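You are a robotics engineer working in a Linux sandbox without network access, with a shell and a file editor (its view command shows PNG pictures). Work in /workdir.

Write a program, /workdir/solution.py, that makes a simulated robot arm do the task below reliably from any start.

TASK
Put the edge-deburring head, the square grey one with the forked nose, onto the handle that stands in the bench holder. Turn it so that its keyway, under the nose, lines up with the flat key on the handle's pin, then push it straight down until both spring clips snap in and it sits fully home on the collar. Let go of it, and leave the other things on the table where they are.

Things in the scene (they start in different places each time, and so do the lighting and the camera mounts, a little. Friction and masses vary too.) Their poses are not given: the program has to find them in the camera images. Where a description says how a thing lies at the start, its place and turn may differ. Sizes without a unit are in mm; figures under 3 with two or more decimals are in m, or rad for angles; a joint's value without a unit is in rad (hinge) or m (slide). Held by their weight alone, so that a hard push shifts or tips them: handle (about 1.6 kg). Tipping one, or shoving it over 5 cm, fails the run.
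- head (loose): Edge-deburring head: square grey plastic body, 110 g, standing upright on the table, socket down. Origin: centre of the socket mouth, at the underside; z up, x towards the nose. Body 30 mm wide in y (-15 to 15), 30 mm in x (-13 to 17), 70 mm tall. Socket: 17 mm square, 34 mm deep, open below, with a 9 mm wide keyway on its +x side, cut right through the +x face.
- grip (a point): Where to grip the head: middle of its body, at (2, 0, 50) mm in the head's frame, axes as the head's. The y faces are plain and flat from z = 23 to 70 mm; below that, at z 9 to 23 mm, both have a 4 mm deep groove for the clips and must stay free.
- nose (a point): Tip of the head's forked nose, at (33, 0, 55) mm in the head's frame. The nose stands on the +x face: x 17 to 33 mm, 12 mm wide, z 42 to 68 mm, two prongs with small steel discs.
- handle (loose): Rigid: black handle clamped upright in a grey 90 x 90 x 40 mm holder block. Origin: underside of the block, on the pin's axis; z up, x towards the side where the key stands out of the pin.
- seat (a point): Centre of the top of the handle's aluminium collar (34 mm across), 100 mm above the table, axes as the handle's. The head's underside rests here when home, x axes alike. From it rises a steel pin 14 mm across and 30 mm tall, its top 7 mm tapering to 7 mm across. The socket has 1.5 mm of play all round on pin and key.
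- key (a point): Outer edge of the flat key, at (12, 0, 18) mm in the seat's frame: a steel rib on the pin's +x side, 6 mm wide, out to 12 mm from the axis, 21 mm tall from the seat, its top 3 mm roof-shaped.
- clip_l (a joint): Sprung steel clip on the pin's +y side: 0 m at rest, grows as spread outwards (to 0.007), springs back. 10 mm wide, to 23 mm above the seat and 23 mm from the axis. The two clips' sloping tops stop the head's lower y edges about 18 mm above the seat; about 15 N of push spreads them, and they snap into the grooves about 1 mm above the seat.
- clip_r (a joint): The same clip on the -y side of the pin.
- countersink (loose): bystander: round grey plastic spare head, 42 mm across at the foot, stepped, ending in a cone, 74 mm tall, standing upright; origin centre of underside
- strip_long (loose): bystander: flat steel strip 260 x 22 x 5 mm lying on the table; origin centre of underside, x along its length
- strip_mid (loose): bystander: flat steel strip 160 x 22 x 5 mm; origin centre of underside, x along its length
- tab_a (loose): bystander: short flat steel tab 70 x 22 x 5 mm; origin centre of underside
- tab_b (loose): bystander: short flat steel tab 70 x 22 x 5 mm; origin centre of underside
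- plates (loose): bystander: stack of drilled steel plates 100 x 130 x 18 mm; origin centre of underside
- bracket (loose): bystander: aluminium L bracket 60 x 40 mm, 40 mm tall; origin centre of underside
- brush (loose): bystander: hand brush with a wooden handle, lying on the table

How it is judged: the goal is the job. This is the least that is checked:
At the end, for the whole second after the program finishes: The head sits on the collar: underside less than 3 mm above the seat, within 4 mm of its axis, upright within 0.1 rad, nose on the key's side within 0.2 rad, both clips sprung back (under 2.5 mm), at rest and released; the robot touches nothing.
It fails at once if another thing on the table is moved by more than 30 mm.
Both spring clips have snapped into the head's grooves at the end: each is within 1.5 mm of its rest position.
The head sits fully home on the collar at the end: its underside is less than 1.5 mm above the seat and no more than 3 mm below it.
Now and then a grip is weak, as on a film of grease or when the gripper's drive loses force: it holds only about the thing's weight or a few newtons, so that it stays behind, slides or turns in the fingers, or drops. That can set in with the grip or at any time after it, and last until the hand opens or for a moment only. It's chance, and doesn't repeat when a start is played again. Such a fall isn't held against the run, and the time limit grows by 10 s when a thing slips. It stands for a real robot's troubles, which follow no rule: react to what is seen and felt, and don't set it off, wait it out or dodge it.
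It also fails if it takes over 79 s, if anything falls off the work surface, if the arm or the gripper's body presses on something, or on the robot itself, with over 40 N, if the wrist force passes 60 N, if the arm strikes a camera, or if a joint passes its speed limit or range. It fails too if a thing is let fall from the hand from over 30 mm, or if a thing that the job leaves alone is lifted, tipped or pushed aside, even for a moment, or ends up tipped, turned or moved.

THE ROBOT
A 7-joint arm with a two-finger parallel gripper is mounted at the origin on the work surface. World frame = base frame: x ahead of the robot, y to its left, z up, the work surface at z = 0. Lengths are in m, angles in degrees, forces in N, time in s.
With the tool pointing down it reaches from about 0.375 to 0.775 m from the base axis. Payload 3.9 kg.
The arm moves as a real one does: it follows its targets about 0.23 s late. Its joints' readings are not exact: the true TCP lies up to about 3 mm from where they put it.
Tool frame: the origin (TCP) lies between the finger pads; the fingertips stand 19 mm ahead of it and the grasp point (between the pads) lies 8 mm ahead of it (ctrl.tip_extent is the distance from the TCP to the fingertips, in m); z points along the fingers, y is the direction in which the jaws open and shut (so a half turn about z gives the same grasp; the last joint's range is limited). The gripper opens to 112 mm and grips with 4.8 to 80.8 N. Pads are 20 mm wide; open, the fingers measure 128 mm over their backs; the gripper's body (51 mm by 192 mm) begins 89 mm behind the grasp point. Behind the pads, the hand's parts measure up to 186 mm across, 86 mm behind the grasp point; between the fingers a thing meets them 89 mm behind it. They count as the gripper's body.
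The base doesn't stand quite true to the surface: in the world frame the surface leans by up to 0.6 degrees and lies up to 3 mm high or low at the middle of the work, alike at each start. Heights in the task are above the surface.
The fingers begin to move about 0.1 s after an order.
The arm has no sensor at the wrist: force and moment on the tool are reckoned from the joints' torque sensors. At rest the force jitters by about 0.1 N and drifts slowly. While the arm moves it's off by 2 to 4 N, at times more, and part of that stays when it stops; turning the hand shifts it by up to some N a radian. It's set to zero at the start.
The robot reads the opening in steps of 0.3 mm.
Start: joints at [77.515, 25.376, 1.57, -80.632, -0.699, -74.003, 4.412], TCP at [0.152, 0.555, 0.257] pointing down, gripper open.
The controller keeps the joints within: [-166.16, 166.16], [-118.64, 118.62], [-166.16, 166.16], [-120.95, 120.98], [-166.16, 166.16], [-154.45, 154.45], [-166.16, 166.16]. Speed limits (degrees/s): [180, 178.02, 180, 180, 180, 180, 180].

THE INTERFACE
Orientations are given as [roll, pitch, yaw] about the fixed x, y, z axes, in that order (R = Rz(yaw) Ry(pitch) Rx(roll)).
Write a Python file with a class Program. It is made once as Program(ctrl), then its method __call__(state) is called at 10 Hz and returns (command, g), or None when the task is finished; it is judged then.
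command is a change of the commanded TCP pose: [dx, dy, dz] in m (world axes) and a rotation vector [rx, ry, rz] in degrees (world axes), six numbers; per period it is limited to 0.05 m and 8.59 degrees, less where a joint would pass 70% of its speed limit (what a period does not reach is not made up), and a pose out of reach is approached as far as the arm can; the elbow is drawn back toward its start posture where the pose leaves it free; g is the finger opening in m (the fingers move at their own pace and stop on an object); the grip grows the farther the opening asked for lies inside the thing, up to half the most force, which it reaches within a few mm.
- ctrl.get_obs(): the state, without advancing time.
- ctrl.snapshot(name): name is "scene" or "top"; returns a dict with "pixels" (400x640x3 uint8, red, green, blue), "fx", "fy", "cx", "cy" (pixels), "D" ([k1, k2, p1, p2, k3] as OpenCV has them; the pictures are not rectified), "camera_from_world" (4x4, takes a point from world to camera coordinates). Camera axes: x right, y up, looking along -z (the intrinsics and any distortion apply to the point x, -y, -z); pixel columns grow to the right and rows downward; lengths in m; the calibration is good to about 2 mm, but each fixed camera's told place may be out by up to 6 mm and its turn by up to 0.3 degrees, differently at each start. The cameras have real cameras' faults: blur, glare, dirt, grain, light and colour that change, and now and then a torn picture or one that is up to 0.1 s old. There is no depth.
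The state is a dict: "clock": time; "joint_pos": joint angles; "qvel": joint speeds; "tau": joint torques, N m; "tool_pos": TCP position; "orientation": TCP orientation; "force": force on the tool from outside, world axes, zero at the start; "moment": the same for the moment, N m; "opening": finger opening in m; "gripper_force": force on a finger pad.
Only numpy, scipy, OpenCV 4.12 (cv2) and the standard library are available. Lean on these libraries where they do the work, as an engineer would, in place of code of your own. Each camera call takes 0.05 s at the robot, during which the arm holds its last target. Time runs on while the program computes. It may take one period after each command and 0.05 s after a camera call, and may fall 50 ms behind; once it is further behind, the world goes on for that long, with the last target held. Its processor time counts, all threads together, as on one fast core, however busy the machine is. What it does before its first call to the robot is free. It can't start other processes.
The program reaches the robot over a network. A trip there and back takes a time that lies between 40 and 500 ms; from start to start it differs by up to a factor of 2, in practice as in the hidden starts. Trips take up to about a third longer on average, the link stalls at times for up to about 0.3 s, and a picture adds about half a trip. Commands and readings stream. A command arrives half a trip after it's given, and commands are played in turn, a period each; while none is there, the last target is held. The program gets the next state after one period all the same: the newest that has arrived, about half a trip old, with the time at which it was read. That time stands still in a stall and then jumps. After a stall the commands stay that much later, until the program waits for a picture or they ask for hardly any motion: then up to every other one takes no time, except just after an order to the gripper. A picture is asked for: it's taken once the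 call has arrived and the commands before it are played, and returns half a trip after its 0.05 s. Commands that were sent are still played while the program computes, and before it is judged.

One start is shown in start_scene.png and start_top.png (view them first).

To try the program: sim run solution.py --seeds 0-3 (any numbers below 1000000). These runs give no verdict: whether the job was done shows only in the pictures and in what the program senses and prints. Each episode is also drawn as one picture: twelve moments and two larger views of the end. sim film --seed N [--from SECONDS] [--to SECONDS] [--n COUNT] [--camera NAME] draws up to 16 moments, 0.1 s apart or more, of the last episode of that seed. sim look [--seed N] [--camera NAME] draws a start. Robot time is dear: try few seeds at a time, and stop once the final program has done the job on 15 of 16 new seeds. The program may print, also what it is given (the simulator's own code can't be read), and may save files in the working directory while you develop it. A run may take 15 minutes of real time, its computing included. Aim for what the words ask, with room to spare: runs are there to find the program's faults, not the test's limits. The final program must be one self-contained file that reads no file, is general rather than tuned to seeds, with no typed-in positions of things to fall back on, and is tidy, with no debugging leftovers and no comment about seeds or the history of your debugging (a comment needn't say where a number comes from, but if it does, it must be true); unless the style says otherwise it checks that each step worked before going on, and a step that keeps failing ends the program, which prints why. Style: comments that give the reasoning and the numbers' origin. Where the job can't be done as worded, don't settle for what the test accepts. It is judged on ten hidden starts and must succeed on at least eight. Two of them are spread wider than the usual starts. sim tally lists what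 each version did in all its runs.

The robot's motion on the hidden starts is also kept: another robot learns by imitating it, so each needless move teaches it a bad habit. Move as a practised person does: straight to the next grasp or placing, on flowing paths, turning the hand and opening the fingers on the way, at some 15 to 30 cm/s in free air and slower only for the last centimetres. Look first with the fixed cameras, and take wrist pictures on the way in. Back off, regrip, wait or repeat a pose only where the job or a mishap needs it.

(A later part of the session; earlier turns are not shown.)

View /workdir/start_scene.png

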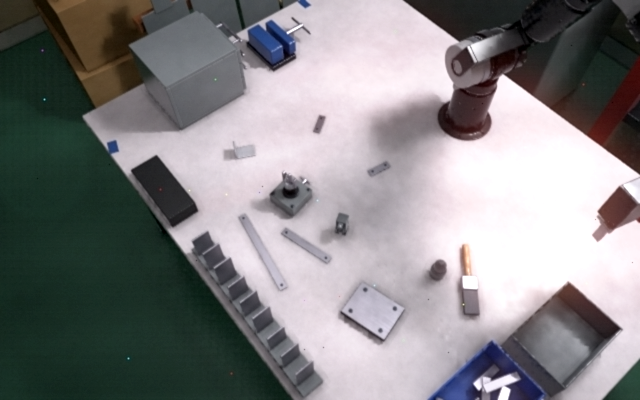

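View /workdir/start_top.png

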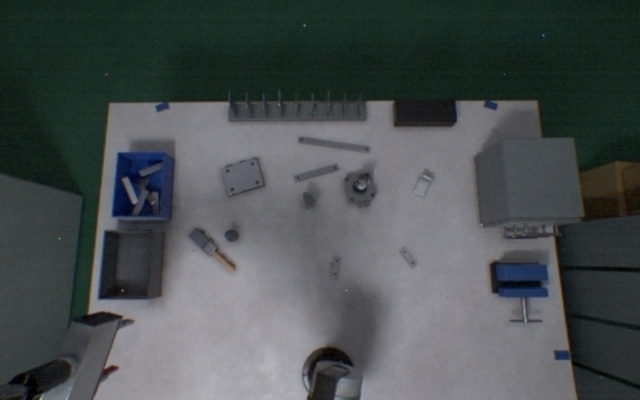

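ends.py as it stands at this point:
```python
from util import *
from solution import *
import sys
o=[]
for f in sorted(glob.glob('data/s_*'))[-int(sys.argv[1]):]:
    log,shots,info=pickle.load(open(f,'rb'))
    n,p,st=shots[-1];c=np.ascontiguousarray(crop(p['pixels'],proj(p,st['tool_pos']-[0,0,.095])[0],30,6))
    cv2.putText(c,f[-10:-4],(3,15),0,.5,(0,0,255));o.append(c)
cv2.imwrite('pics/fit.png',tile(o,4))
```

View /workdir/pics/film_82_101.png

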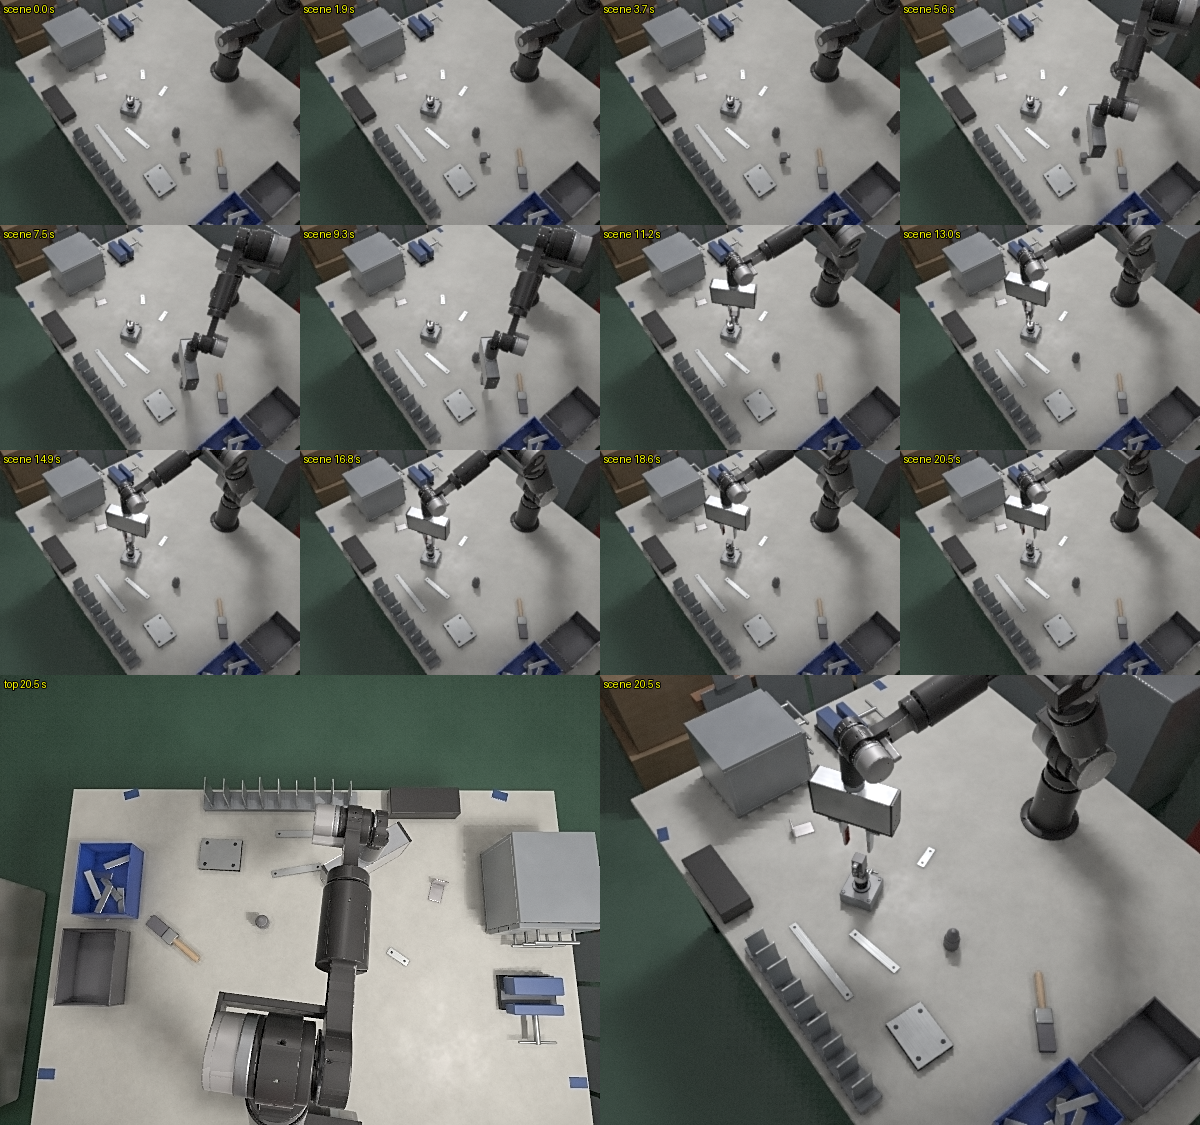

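```bash
cd /workdir && sim run solution.py --seeds 104-109 | grep -v drawn
```

```text
seed 104: ran (24.53 s, 4.78 s of it while the program computed)
  peaks (forces smoothed over 0.04 s; joint_speed as a share of its limit): {'wrist_N': 15.48, 'joint_speed': 0.31}
  printed:
    The head is home.
seed 105: ran (20.69 s, 1.95 s of it while the program computed)
  peaks (forces smoothed over 0.04 s; joint_speed as a share of its limit): {'wrist_N': 15.47, 'joint_speed': 0.25}
  printed:
    The head is home.
seed 106: ran (20.02 s, 2.27 s of it while the program computed)
  peaks (forces smoothed over 0.04 s; joint_speed as a share of its limit): {'wrist_N': 31.28, 'joint_speed': 0.28}
  printed:
    The head is home.
seed 107: ran (20.8 s, 2.47 s of it while the program computed)
  peaks (forces smoothed over 0.04 s; joint_speed as a share of its limit): {'wrist_N': 20.13, 'joint_speed': 0.48}
  printed:
    The head is home.
seed 108: ran (21.79 s, 2.23 s of it while the program computed)
  peaks (forces smoothed over 0.04 s; joint_speed as a share of its limit): {'wrist_N': 30.38, 'joint_speed': 0.32}
  printed:
    The head is home.
seed 109: ran (19.72 s, 1.78 s of it while the program computed)
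  peaks (forces smoothed over 0.04 s; joint_speed as a share of its limit): {'wrist_N': 32.11, 'joint_speed': 0.33}
  printed:
    The head is home.
6 run
```

```bash
cd /workdir && sim run solution.py --seeds 110-115 | grep -v drawn; python - <<'E'
import cv2,glob,numpy as np
o=[]
for s in range(100,116):
    im=cv2.imread(sorted(glob.glob(f'pics/film_*_{s}.png'))[-1])
    c=cv2.resize(im[675:1050,700:1075][60:310,30:280],(450,450),interpolation=cv2.INTER_CUBIC);cv2.putText(c,str(s),(5,20),0,.7,(0,255,255),2);o.append(c)
cv2.imwrite('pics/fit.png',np.vstack([np.hstack(o[i:i+4]) for i in range(0,16,4)]))
E
```

View /workdir/pics/fit.png

```text
seed 110: ran (22.22 s, 2.89 s of it while the program computed)
  peaks (forces smoothed over 0.04 s; joint_speed as a share of its limit): {'wrist_N': 33.61, 'joint_speed': 0.28}
  printed:
    The head is home.
seed 111: ran (22.4 s, 3.42 s of it while the program computed)
  peaks (forces smoothed over 0.04 s; joint_speed as a share of its limit): {'wrist_N': 32.1, 'joint_speed': 0.32}
  printed:
    The head is home.
seed 112: ran (21.12 s, 3.22 s of it while the program computed)
  peaks (forces smoothed over 0.04 s; joint_speed as a share of its limit): {'wrist_N': 22.72, 'joint_speed': 0.22}
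  printed:
    The head is home.
seed 113: ran (21.32 s, 2.32 s of it while the program computed)
  peaks (forces smoothed over 0.04 s; joint_speed as a share of its limit): {'wrist_N': 33.2, 'joint_speed': 0.27}
  printed:
    The head is home.
seed 114: ran (22.39 s, 2.46 s of it while the program computed)
  peaks (forces smoothed over 0.04 s; joint_speed as a share of its limit): {'wrist_N': 32.5, 'joint_speed': 0.37}
  printed:
    The head is home.
seed 115: ran (21.15 s, 1.5 s of it while the program computed)
  peaks (forces smoothed over 0.04 s; joint_speed as a share of its limit): {'wrist_N': 32.91, 'joint_speed': 0.27}
  printed:
    The head is home.
6 run
```

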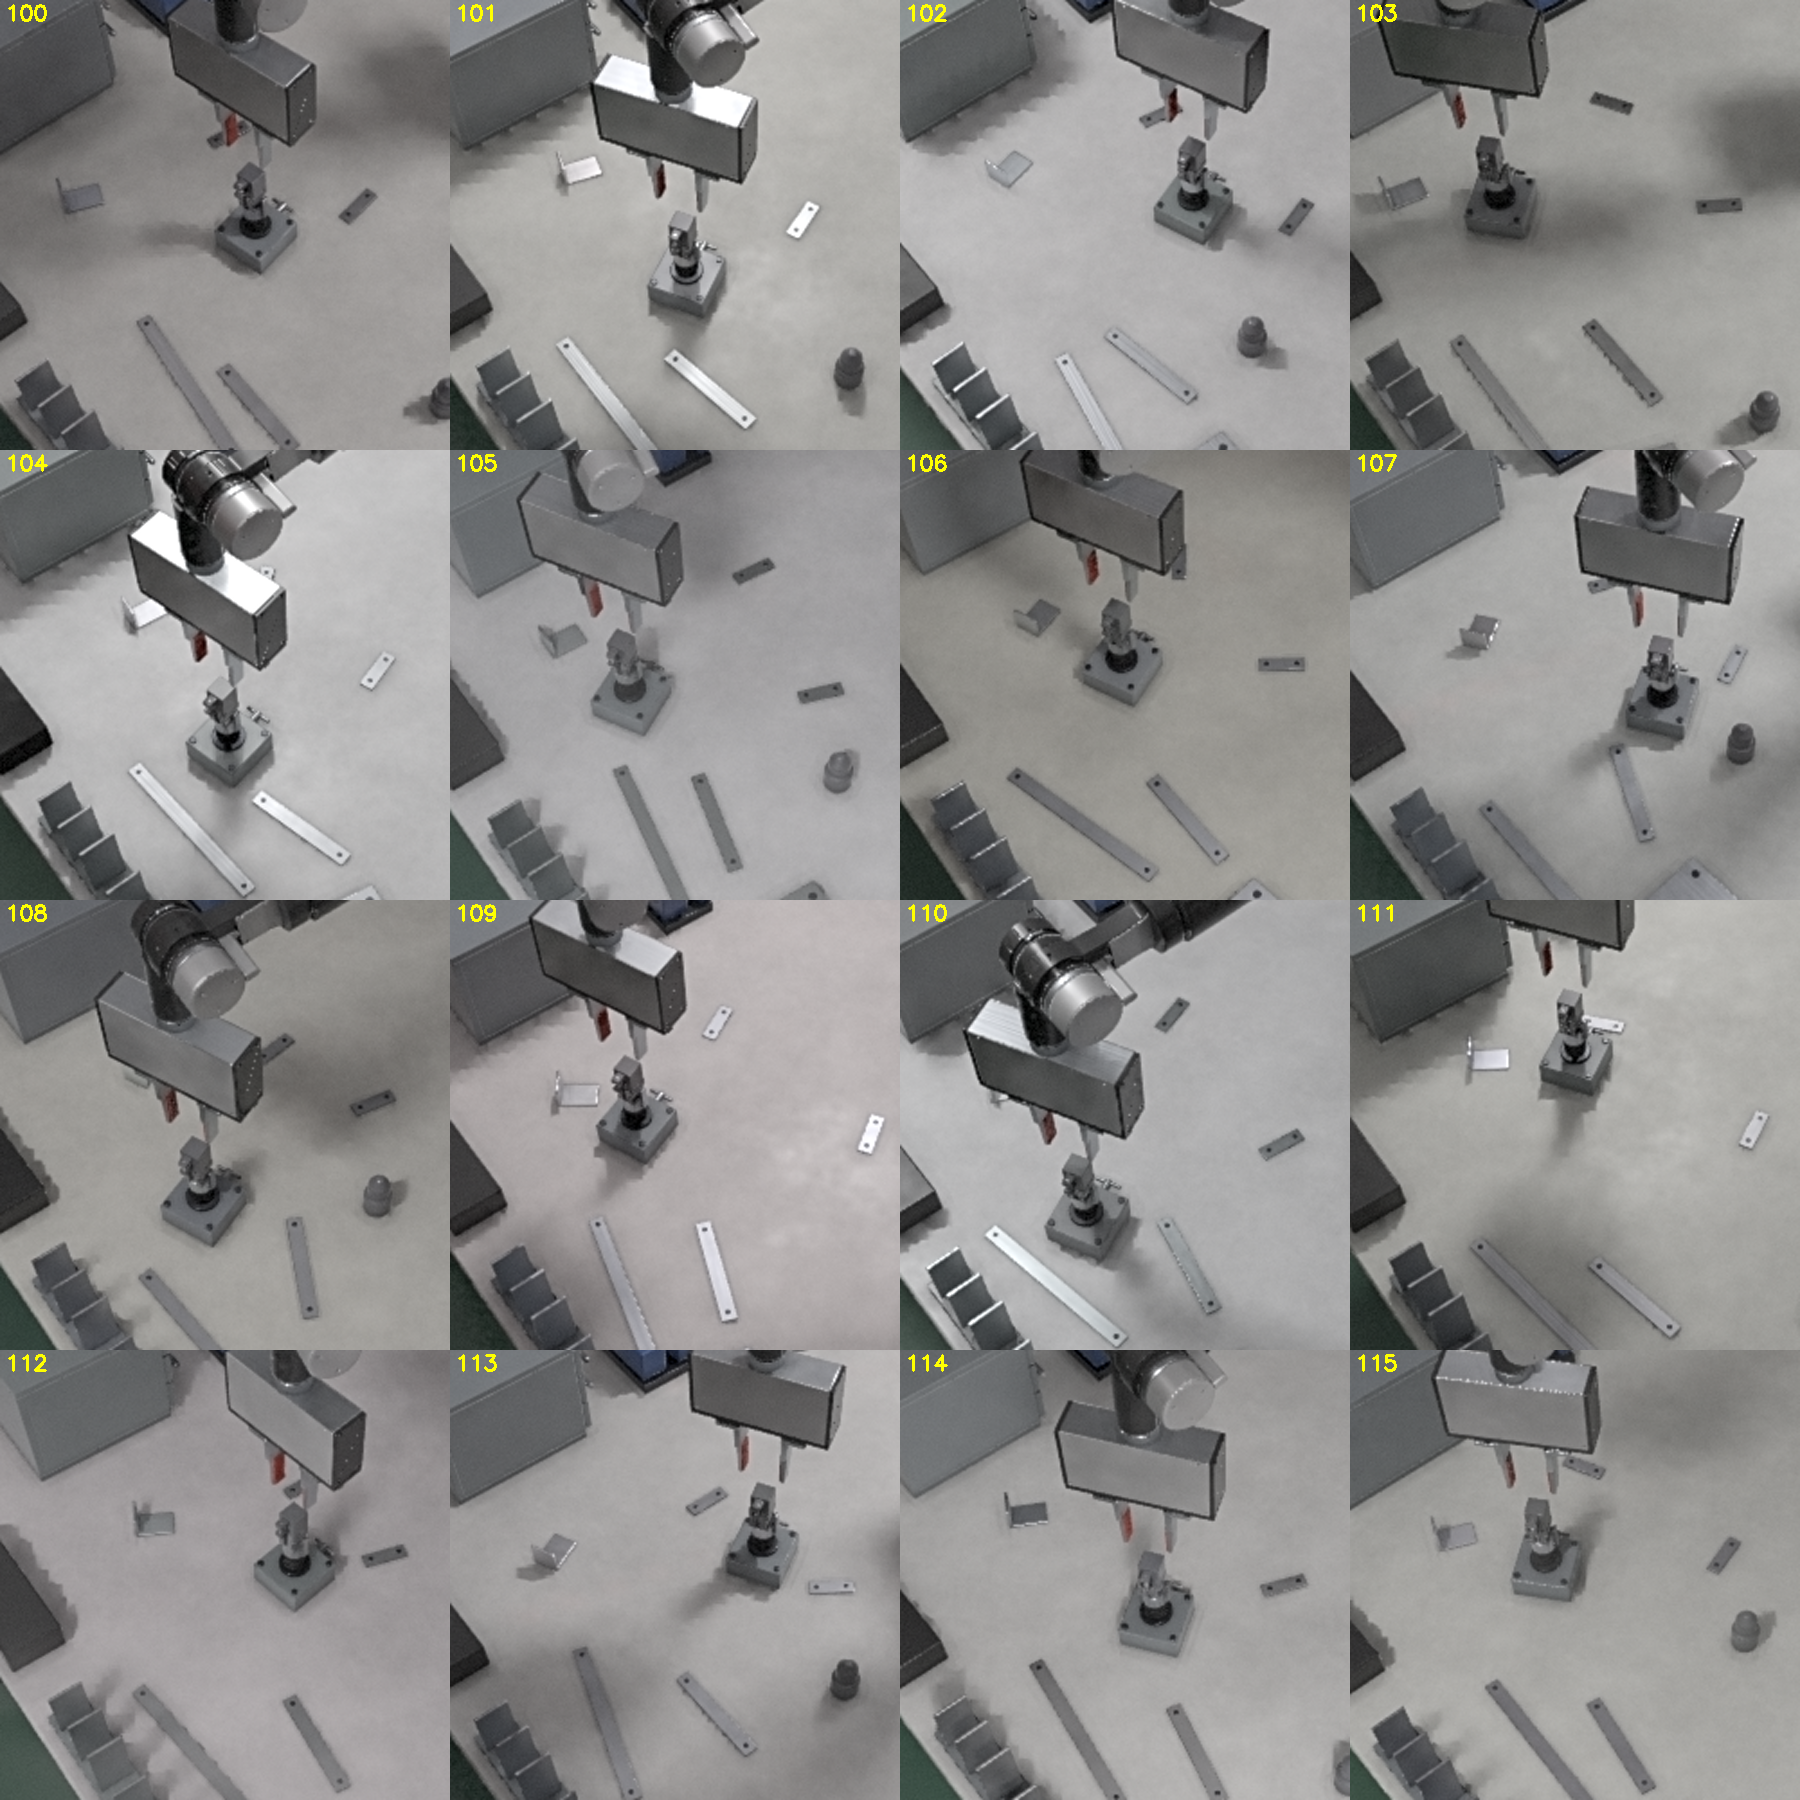

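```bash
cd /workdir && cat solution.py dev_tail.py > exp.py; sim run exp.py --seeds 104,105 | grep -v drawn; cat t13.py
```

```text
seed 104: ran (22.47 s, 2.62 s of it while the program computed)
  peaks (forces smoothed over 0.04 s; joint_speed as a share of its limit): {'wrist_N': 15.87, 'joint_speed': 0.31}
  printed:
    1.3 find_holder <[648.65 -79.43] yaw 13.5 d [ 7.67 -4.29] m 0.094 rest 1> True
    1.3 find_head <[469.62  24.63] yaw -33.0 d [-0.82  0.24] m 0.064 rest 0> <[468.19 305.79] yaw -3.5 d [-0.87  1.25] m 0.067 rest 2> True
    8.0 camera_bias [-6.51 -1.56  0.  ] 0.094
    13.1 camera_bias [-5.06 -1.    0.  ] 0.072
    13.1 head_in_hand [-0.3  -0.2   0.02] 0.001
    18.6 push True [0.47 0.08 0.09] [-2.39  0.05 14.18] took 4.5
    20.8 camera_bias [-3.78 -0.38  0.  ] 0.063
    20.8 height_on_pin 0.002
    20.8 The head is home.
    20.8 data/s_1799225745897143.pkl weak [] [] 0
seed 105: ran (20.75 s, 2.08 s of it while the program computed)
  peaks (forces smoothed over 0.04 s; joint_speed as a share of its limit): {'wrist_N': 15.1, 'joint_speed': 0.25}
  printed:
    0.9 find_holder <[ 643.32 -221.39] yaw 27.7 d [ -8.72 -14.12] m 0.054 rest 1> True
    0.9 find_head <[546.59 270.96] yaw -1.1 d [-5.91  0.7 ] m 0.054 rest 0> <[479.07  68.95] yaw -5.3 d [-6.07 -1.73] m 0.054 rest 2> True
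    6.5 camera_bias [-4.11 -1.97  0.  ] 0.140
    12.5 camera_bias [-2.69 -3.6   0.  ] 0.116
    12.5 head_in_hand [-0.07  0.83 -0.05] 0.000
    17.1 push True [-0.08  0.39  0.09] [-1.69 -1.45 10.56] took 3.7
    19.2 camera_bias [-2.54 -3.59  0.  ] 0.107
    19.2 height_on_pin -0.002
    19.2 The head is home.
    19.2 data/s_1799225746084348.pkl weak [] [] 0
2 run
from util import *
from solution import *
import sys
for f in sys.argv[2:]:
    log,shots,info=pickle.load(open(f,'rb'));print(f)
    I=[i for i,l in enumerate(log) if l[2]=='push' and l[4]==1];z=log[I[0]][0]['force'];h=info['homes'][0]
    for st,c,tag,g,_ in (log[I[0]:I[-1]+9])[:70][-int(sys.argv[1]):]:
        p,R=read_hand(st);print('%.1f %s'%(st['clock'],tag[:3]),(c[:3]-h)*1e3,(p-h)*1e3,st['force']-z,round(st['gripper_force'],1),round(st['opening']*1e3,1))
```

```bash
cd /workdir && python t13.py 36 data/s_1799225745897143.pkl data/s_1799225746084348.pkl; md5sum solution.py; sim tally | tail -40
```

```text
data/s_1799225745897143.pkl
15.8 pus [ 0.   0.  10.4] [ 0.08 -0.12 20.7 ] [-0.54 -1.28 -0.09] 16.1 29.9
15.9 pus [0.  0.  9.2] [ 0.06 -0.18 19.39] [-0.59 -0.78 -0.13] 16.1 29.9
16.0 pus [0. 0. 8.] [ 0.09 -0.4  18.33] [-0.67 -1.23  0.11] 16.1 29.9
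16.1 pus [0.  0.  6.8] [ 0.2  -0.67 17.28] [-0.52 -1.63  1.06] 16.1 29.9
16.2 pus [0.  0.  5.6] [ 0.3  -0.66 16.5 ] [-0.87 -0.52  3.65] 16.1 29.9
16.3 pus [0.  0.  4.4] [ 0.36 -0.61 15.36] [-0.63 -1.02  4.34] 16.1 29.9
16.4 pus [0.  0.  3.2] [ 0.33 -0.57 14.07] [-1.1  -1.26  4.25] 16.1 29.9
16.5 pus [0.   0.   2.18] [ 0.34 -0.54 12.91] [-1.67 -1.02 10.01] 16.1 29.9
16.6 pus [-0.01 -0.    1.28] [ 0.47 -0.57 12.67] [-2.79 -1.4  13.91] 16.1 29.9
16.7 pus [-0.01 -0.    0.51] [ 0.69 -0.4  11.64] [-1.31 -0.77  0.03] 16.0 29.9
16.8 pus [-0.01 -0.   -0.14] [-0.08 -0.37  8.58] [-0.04 -2.04  0.14] 16.1 29.9
16.9 pus [-0.01 -0.   -0.74] [-0.22 -0.31  7.14] [ 0.08 -2.05  0.6 ] 16.1 29.9
17.0 pus [-0.01 -0.   -1.13] [-0.13 -0.26  5.9 ] [ 0.06 -2.35  1.  ] 16.1 29.9
17.1 pus [-0.01 -0.   -1.13] [-0.06 -0.22  5.07] [ 0.24 -2.43  0.56] 16.1 29.9
17.2 pus [-0.01 -0.   -1.13] [ 0.   -0.17  3.89] [ 0.27 -1.79  0.54] 16.1 29.9
17.3 pus [-0.01 -0.   -1.13] [ 0.05 -0.13  2.94] [ 0.23 -2.    0.49] 16.1 29.9
17.4 pus [-0.01 -0.   -1.13] [ 0.04 -0.09  2.04] [ 0.14 -1.9   0.27] 16.1 29.9
17.5 pus [-0.01 -0.   -1.41] [-0.13  0.02  1.09] [-0.15 -0.39 -1.47] 16.1 29.9
17.6 pus [-0.01 -0.   -2.01] [-0.23  0.    0.27] [ 0.4  -1.11 -0.93] 16.1 29.9
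17.7 pus [-0.01 -0.   -2.33] [-0.07 -0.06  0.17] [-0.16 -0.64  1.56] 16.1 29.9
17.8 pus [-0.01 -0.   -2.33] [ 0.35 -0.    0.17] [-0.12 -1.09  0.67] 16.1 29.9
17.9 pus [-0.01 -0.   -2.36] [0.41 0.07 0.14] [-0.35 -1.11  4.96] 16.1 29.9
18.0 pus [-0.01 -0.   -2.36] [0.41 0.08 0.14] [-0.41 -1.46  5.01] 16.1 29.9
18.1 pus [-0.01 -0.   -2.36] [0.42 0.08 0.15] [-0.34 -1.52  5.07] 16.1 29.9
18.2 pus [-0.01 -0.   -2.36] [0.43 0.1  0.15] [-0.58 -1.98  4.91] 16.1 29.9
18.2 pus [-0.01 -0.   -2.39] [0.45 0.1  0.11] [-1.19 -1.48  9.93] 16.1 29.9
18.4 pus [-0.01 -0.   -2.4 ] [0.45 0.07 0.1 ] [-1.79  0.01 12.28] 16.0 29.9
18.5 pus [0.46 0.07 0.1 ] [0.46 0.07 0.1 ] [-2.04  0.15 13.63] 16.0 29.9
18.6  [0.46 0.07 0.1 ] [0.47 0.08 0.09] [-2.39  0.05 14.18] 16.0 29.9
18.7  [0.46 0.07 0.1 ] [0.48 0.08 0.1 ] [-2.35  0.18 14.66] 16.0 29.9
18.8  [0.46 0.07 3.11] [0.47 0.07 0.1 ] [-2.34  0.31 14.84] 16.0 29.9
18.9  [ 0.46  0.07 11.04] [0.48 0.07 0.1 ] [-2.44  0.23 15.16] 16.0 29.9
19.0  [ 0.46  0.07 22.25] [0.49 0.08 0.09] [-2.36  0.24 14.99] 16.0 29.9
19.1  [ 0.46  0.07 35.1 ] [0.47 0.07 0.1 ] [-2.48 -0.03 15.25] 16.1 29.9
19.2  [ 0.46  0.07 47.95] [ 0.5   0.32 -0.28] [-0.07 -0.89 -2.22] 0.0 30.9
19.2  [ 0.46  0.07 59.16] [ 0.58  0.75 -0.49] [ 0.02 -0.83 -0.19] 0.0 37.7
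data/s_1799225746084348.pkl
14.3 pus [ 0.  0. 20.] [ 0.26  0.63 28.9 ] [-0.71  0.64  0.8 ] 40.4 29.9
14.4 pus [ 0.   0.  18.8] [ 0.17  0.31 27.71] [-0.6   0.45  0.49] 16.2 29.9
14.5 pus [ 0.   0.  17.6] [ 0.14  0.3  26.39] [-0.66  0.05  0.36] 16.1 29.9
14.6 pus [ 0.   0.  16.4] [ 0.13  0.26 25.19] [-0.96 -0.12  0.74] 16.1 29.9
14.7 pus [ 0.   0.  15.2] [ 0.25  0.06 24.21] [-1.   -0.68  0.81] 16.1 29.9
14.8 pus [ 0.  0. 14.] [ 0.36 -0.19 23.12] [-0.99 -1.49  1.78] 16.1 29.9
14.9 pus [ 0.   0.  12.8] [ 0.33 -0.39 21.92] [-0.89 -2.96  1.36] 16.2 29.9
15.0 pus [-0.   -0.01 11.6 ] [ 0.34 -0.5  20.72] [-0.17 -3.61  1.85] 16.2 29.9
15.1 pus [-0.   -0.02 10.4 ] [ 0.32 -0.44 19.69] [ 0.1  -3.2   2.19] 16.1 29.9
15.2 pus [-0.   -0.02  9.2 ] [ 0.27 -0.51 18.56] [ 0.85 -2.77  2.91] 16.1 29.9
15.3 pus [-0.   -0.02  8.  ] [ 0.08 -0.79 17.11] [ 1.06 -2.3   2.54] 16.1 29.9
15.4 pus [-0.   -0.02  6.8 ] [-0.06 -0.93 15.83] [ 1.19 -2.03  3.02] 16.1 29.9
15.5 pus [ 0.   -0.02  5.6 ] [-0.14 -1.   14.52] [ 1.4  -3.02  3.54] 16.1 29.9
15.6 pus [ 0.   -0.02  4.4 ] [-0.22 -0.94 13.6 ] [ 1.05 -2.18  5.57] 16.1 29.9
15.7 pus [ 0.   -0.02  3.2 ] [-0.14 -0.96 12.81] [ 0.12 -1.67 11.48] 16.1 29.9
15.8 pus [ 0.   -0.02  2.13] [-0.02 -1.01 12.58] [-1.11 -2.05 15.94] 16.1 29.9
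15.9 pus [ 0.   -0.02  1.22] [ 0.1  -0.75 11.5 ] [-0.01 -2.22  2.02] 16.2 29.9
16.0 pus [ 0.02 -0.05  0.45] [-0.07 -0.24  8.37] [ 1.75 -3.64  2.95] 16.2 29.9
16.1 pus [ 0.04 -0.09 -0.2 ] [-0.11  0.16  6.74] [ 1.46 -4.41  2.97] 16.1 29.9
16.2 pus [ 0.05 -0.14 -0.8 ] [-0.12  0.29  5.63] [ 0.65 -4.53  3.76] 16.1 29.9
16.3 pus [ 0.05 -0.16 -1.22] [-0.16  0.24  4.52] [ 0.99 -3.58  2.7 ] 16.1 29.9
16.4 pus [ 0.06 -0.17 -1.22] [-0.15  0.25  3.43] [ 0.75 -3.68  3.24] 16.1 29.9
16.5 pus [ 0.06 -0.19 -1.22] [-0.13  0.26  2.49] [ 0.39 -3.71  3.55] 16.1 29.9
16.6 pus [ 0.07 -0.22 -1.22] [-0.11  0.28  1.67] [ 0.36 -4.01  3.66] 16.1 29.9
16.7 pus [ 0.07 -0.23 -1.82] [-0.16  0.36  0.67] [ 0.72 -3.21  1.81] 16.1 29.9
16.8 pus [ 0.07 -0.23 -2.36] [-0.13  0.36  0.14] [ 0.62 -1.73  5.36] 16.0 29.9
16.9 pus [ 0.07 -0.23 -2.37] [-0.1   0.37  0.13] [-1.17 -1.97  6.28] 16.0 29.9
17.0 pus [-0.09  0.38  0.1 ] [-0.09  0.38  0.1 ] [-1.71 -1.21 10.38] 16.1 29.9
17.1  [-0.09  0.38  0.1 ] [-0.08  0.39  0.09] [-1.69 -1.45 10.56] 16.1 29.9
17.2  [-0.09  0.38  0.1 ] [-0.08  0.39  0.09] [-1.48 -1.47 11.35] 16.1 29.9
17.3  [-0.09  0.38  3.1 ] [-0.06  0.37  0.07] [-2.42 -0.97 14.49] 16.0 29.9
17.4  [-0.09  0.38 11.03] [-0.05  0.4   0.07] [-2.93 -0.58 16.69] 16.0 29.9
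17.5  [-0.09  0.38 22.25] [-0.06  0.41  0.04] [-2.97 -0.41 17.08] 16.0 29.9
17.6  [-0.09  0.38 35.1 ] [ 0.14  0.83 -0.49] [ 0.55 -0.33  2.77] 0.0 32.8
17.7  [-0.09  0.38 47.95] [ 0.17  1.44 -0.76] [0.15 0.25 1.84] 0.0 43.4
17.8  [-0.09  0.38 59.16] [ 0.17  1.44 -0.77] [ 0.06 -0.13  2.09] 0.0 51.0
a23fc8f3f6894638ec2057bd9d7f3cb4  solution.py
versions 1-15: 48 runs
version 16, exp.py: 5 runs, on seeds 10,20-21,24-25; peak wrist force 42 N, highest fall 0 mm, largest shift of a thing to be left alone 0 mm
version 17, inj.py: 3 runs, on seeds 21,24-25; peak wrist force 52 N, highest fall 0 mm, largest shift of a thing to be left alone 0 mm
version 18, inj.py: 4 runs, on seeds 20,25,28-29; peak wrist force 33 N, highest fall 0 mm, largest shift of a thing to be left alone 0 mm
version 19, exp.py: 8 runs, on seeds 10,20,25,28-32; peak wrist force 38 N, highest fall 0 mm, largest shift of a thing to be left alone 0 mm
version 20, inj.py: 1 runs, on seeds 33; peak wrist force 33 N, highest fall 84 mm, largest shift of a thing to be left alone 54 mm
version 21, inj.py: 1 runs, on seeds 34; peak wrist force 34 N, highest fall 0 mm, largest shift of a thing to be left alone 0 mm
version 22, inj.py: 3 runs, on seeds 35-37; peak wrist force 34 N, highest fall 142 mm, largest shift of a thing to be left alone 2 mm
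version 23, inj.py: 2 runs, on seeds 33,38; peak wrist force 24 N, highest fall 2 mm, largest shift of a thing to be left alone 0 mm
version 24, inj.py: 1 runs, on seeds 39; peak wrist force 1 N, highest fall 0 mm, largest shift of a thing to be left alone 0 mm
version 25, inj.py: 2 runs, on seeds 1,39; peak wrist force 19 N, highest fall 0 mm, largest shift of a thing to be left alone 0 mm
version 26, solution.py as it stands: 16 runs, on seeds 100-115; peak wrist force 34 N, highest fall 0 mm, largest shift of a thing to be left alone 0 mm
version 27, exp.py: 2 runs, on seeds 104-105; peak wrist force 16 N, highest fall 0 mm, largest shift of a thing to be left alone 0 mm
```

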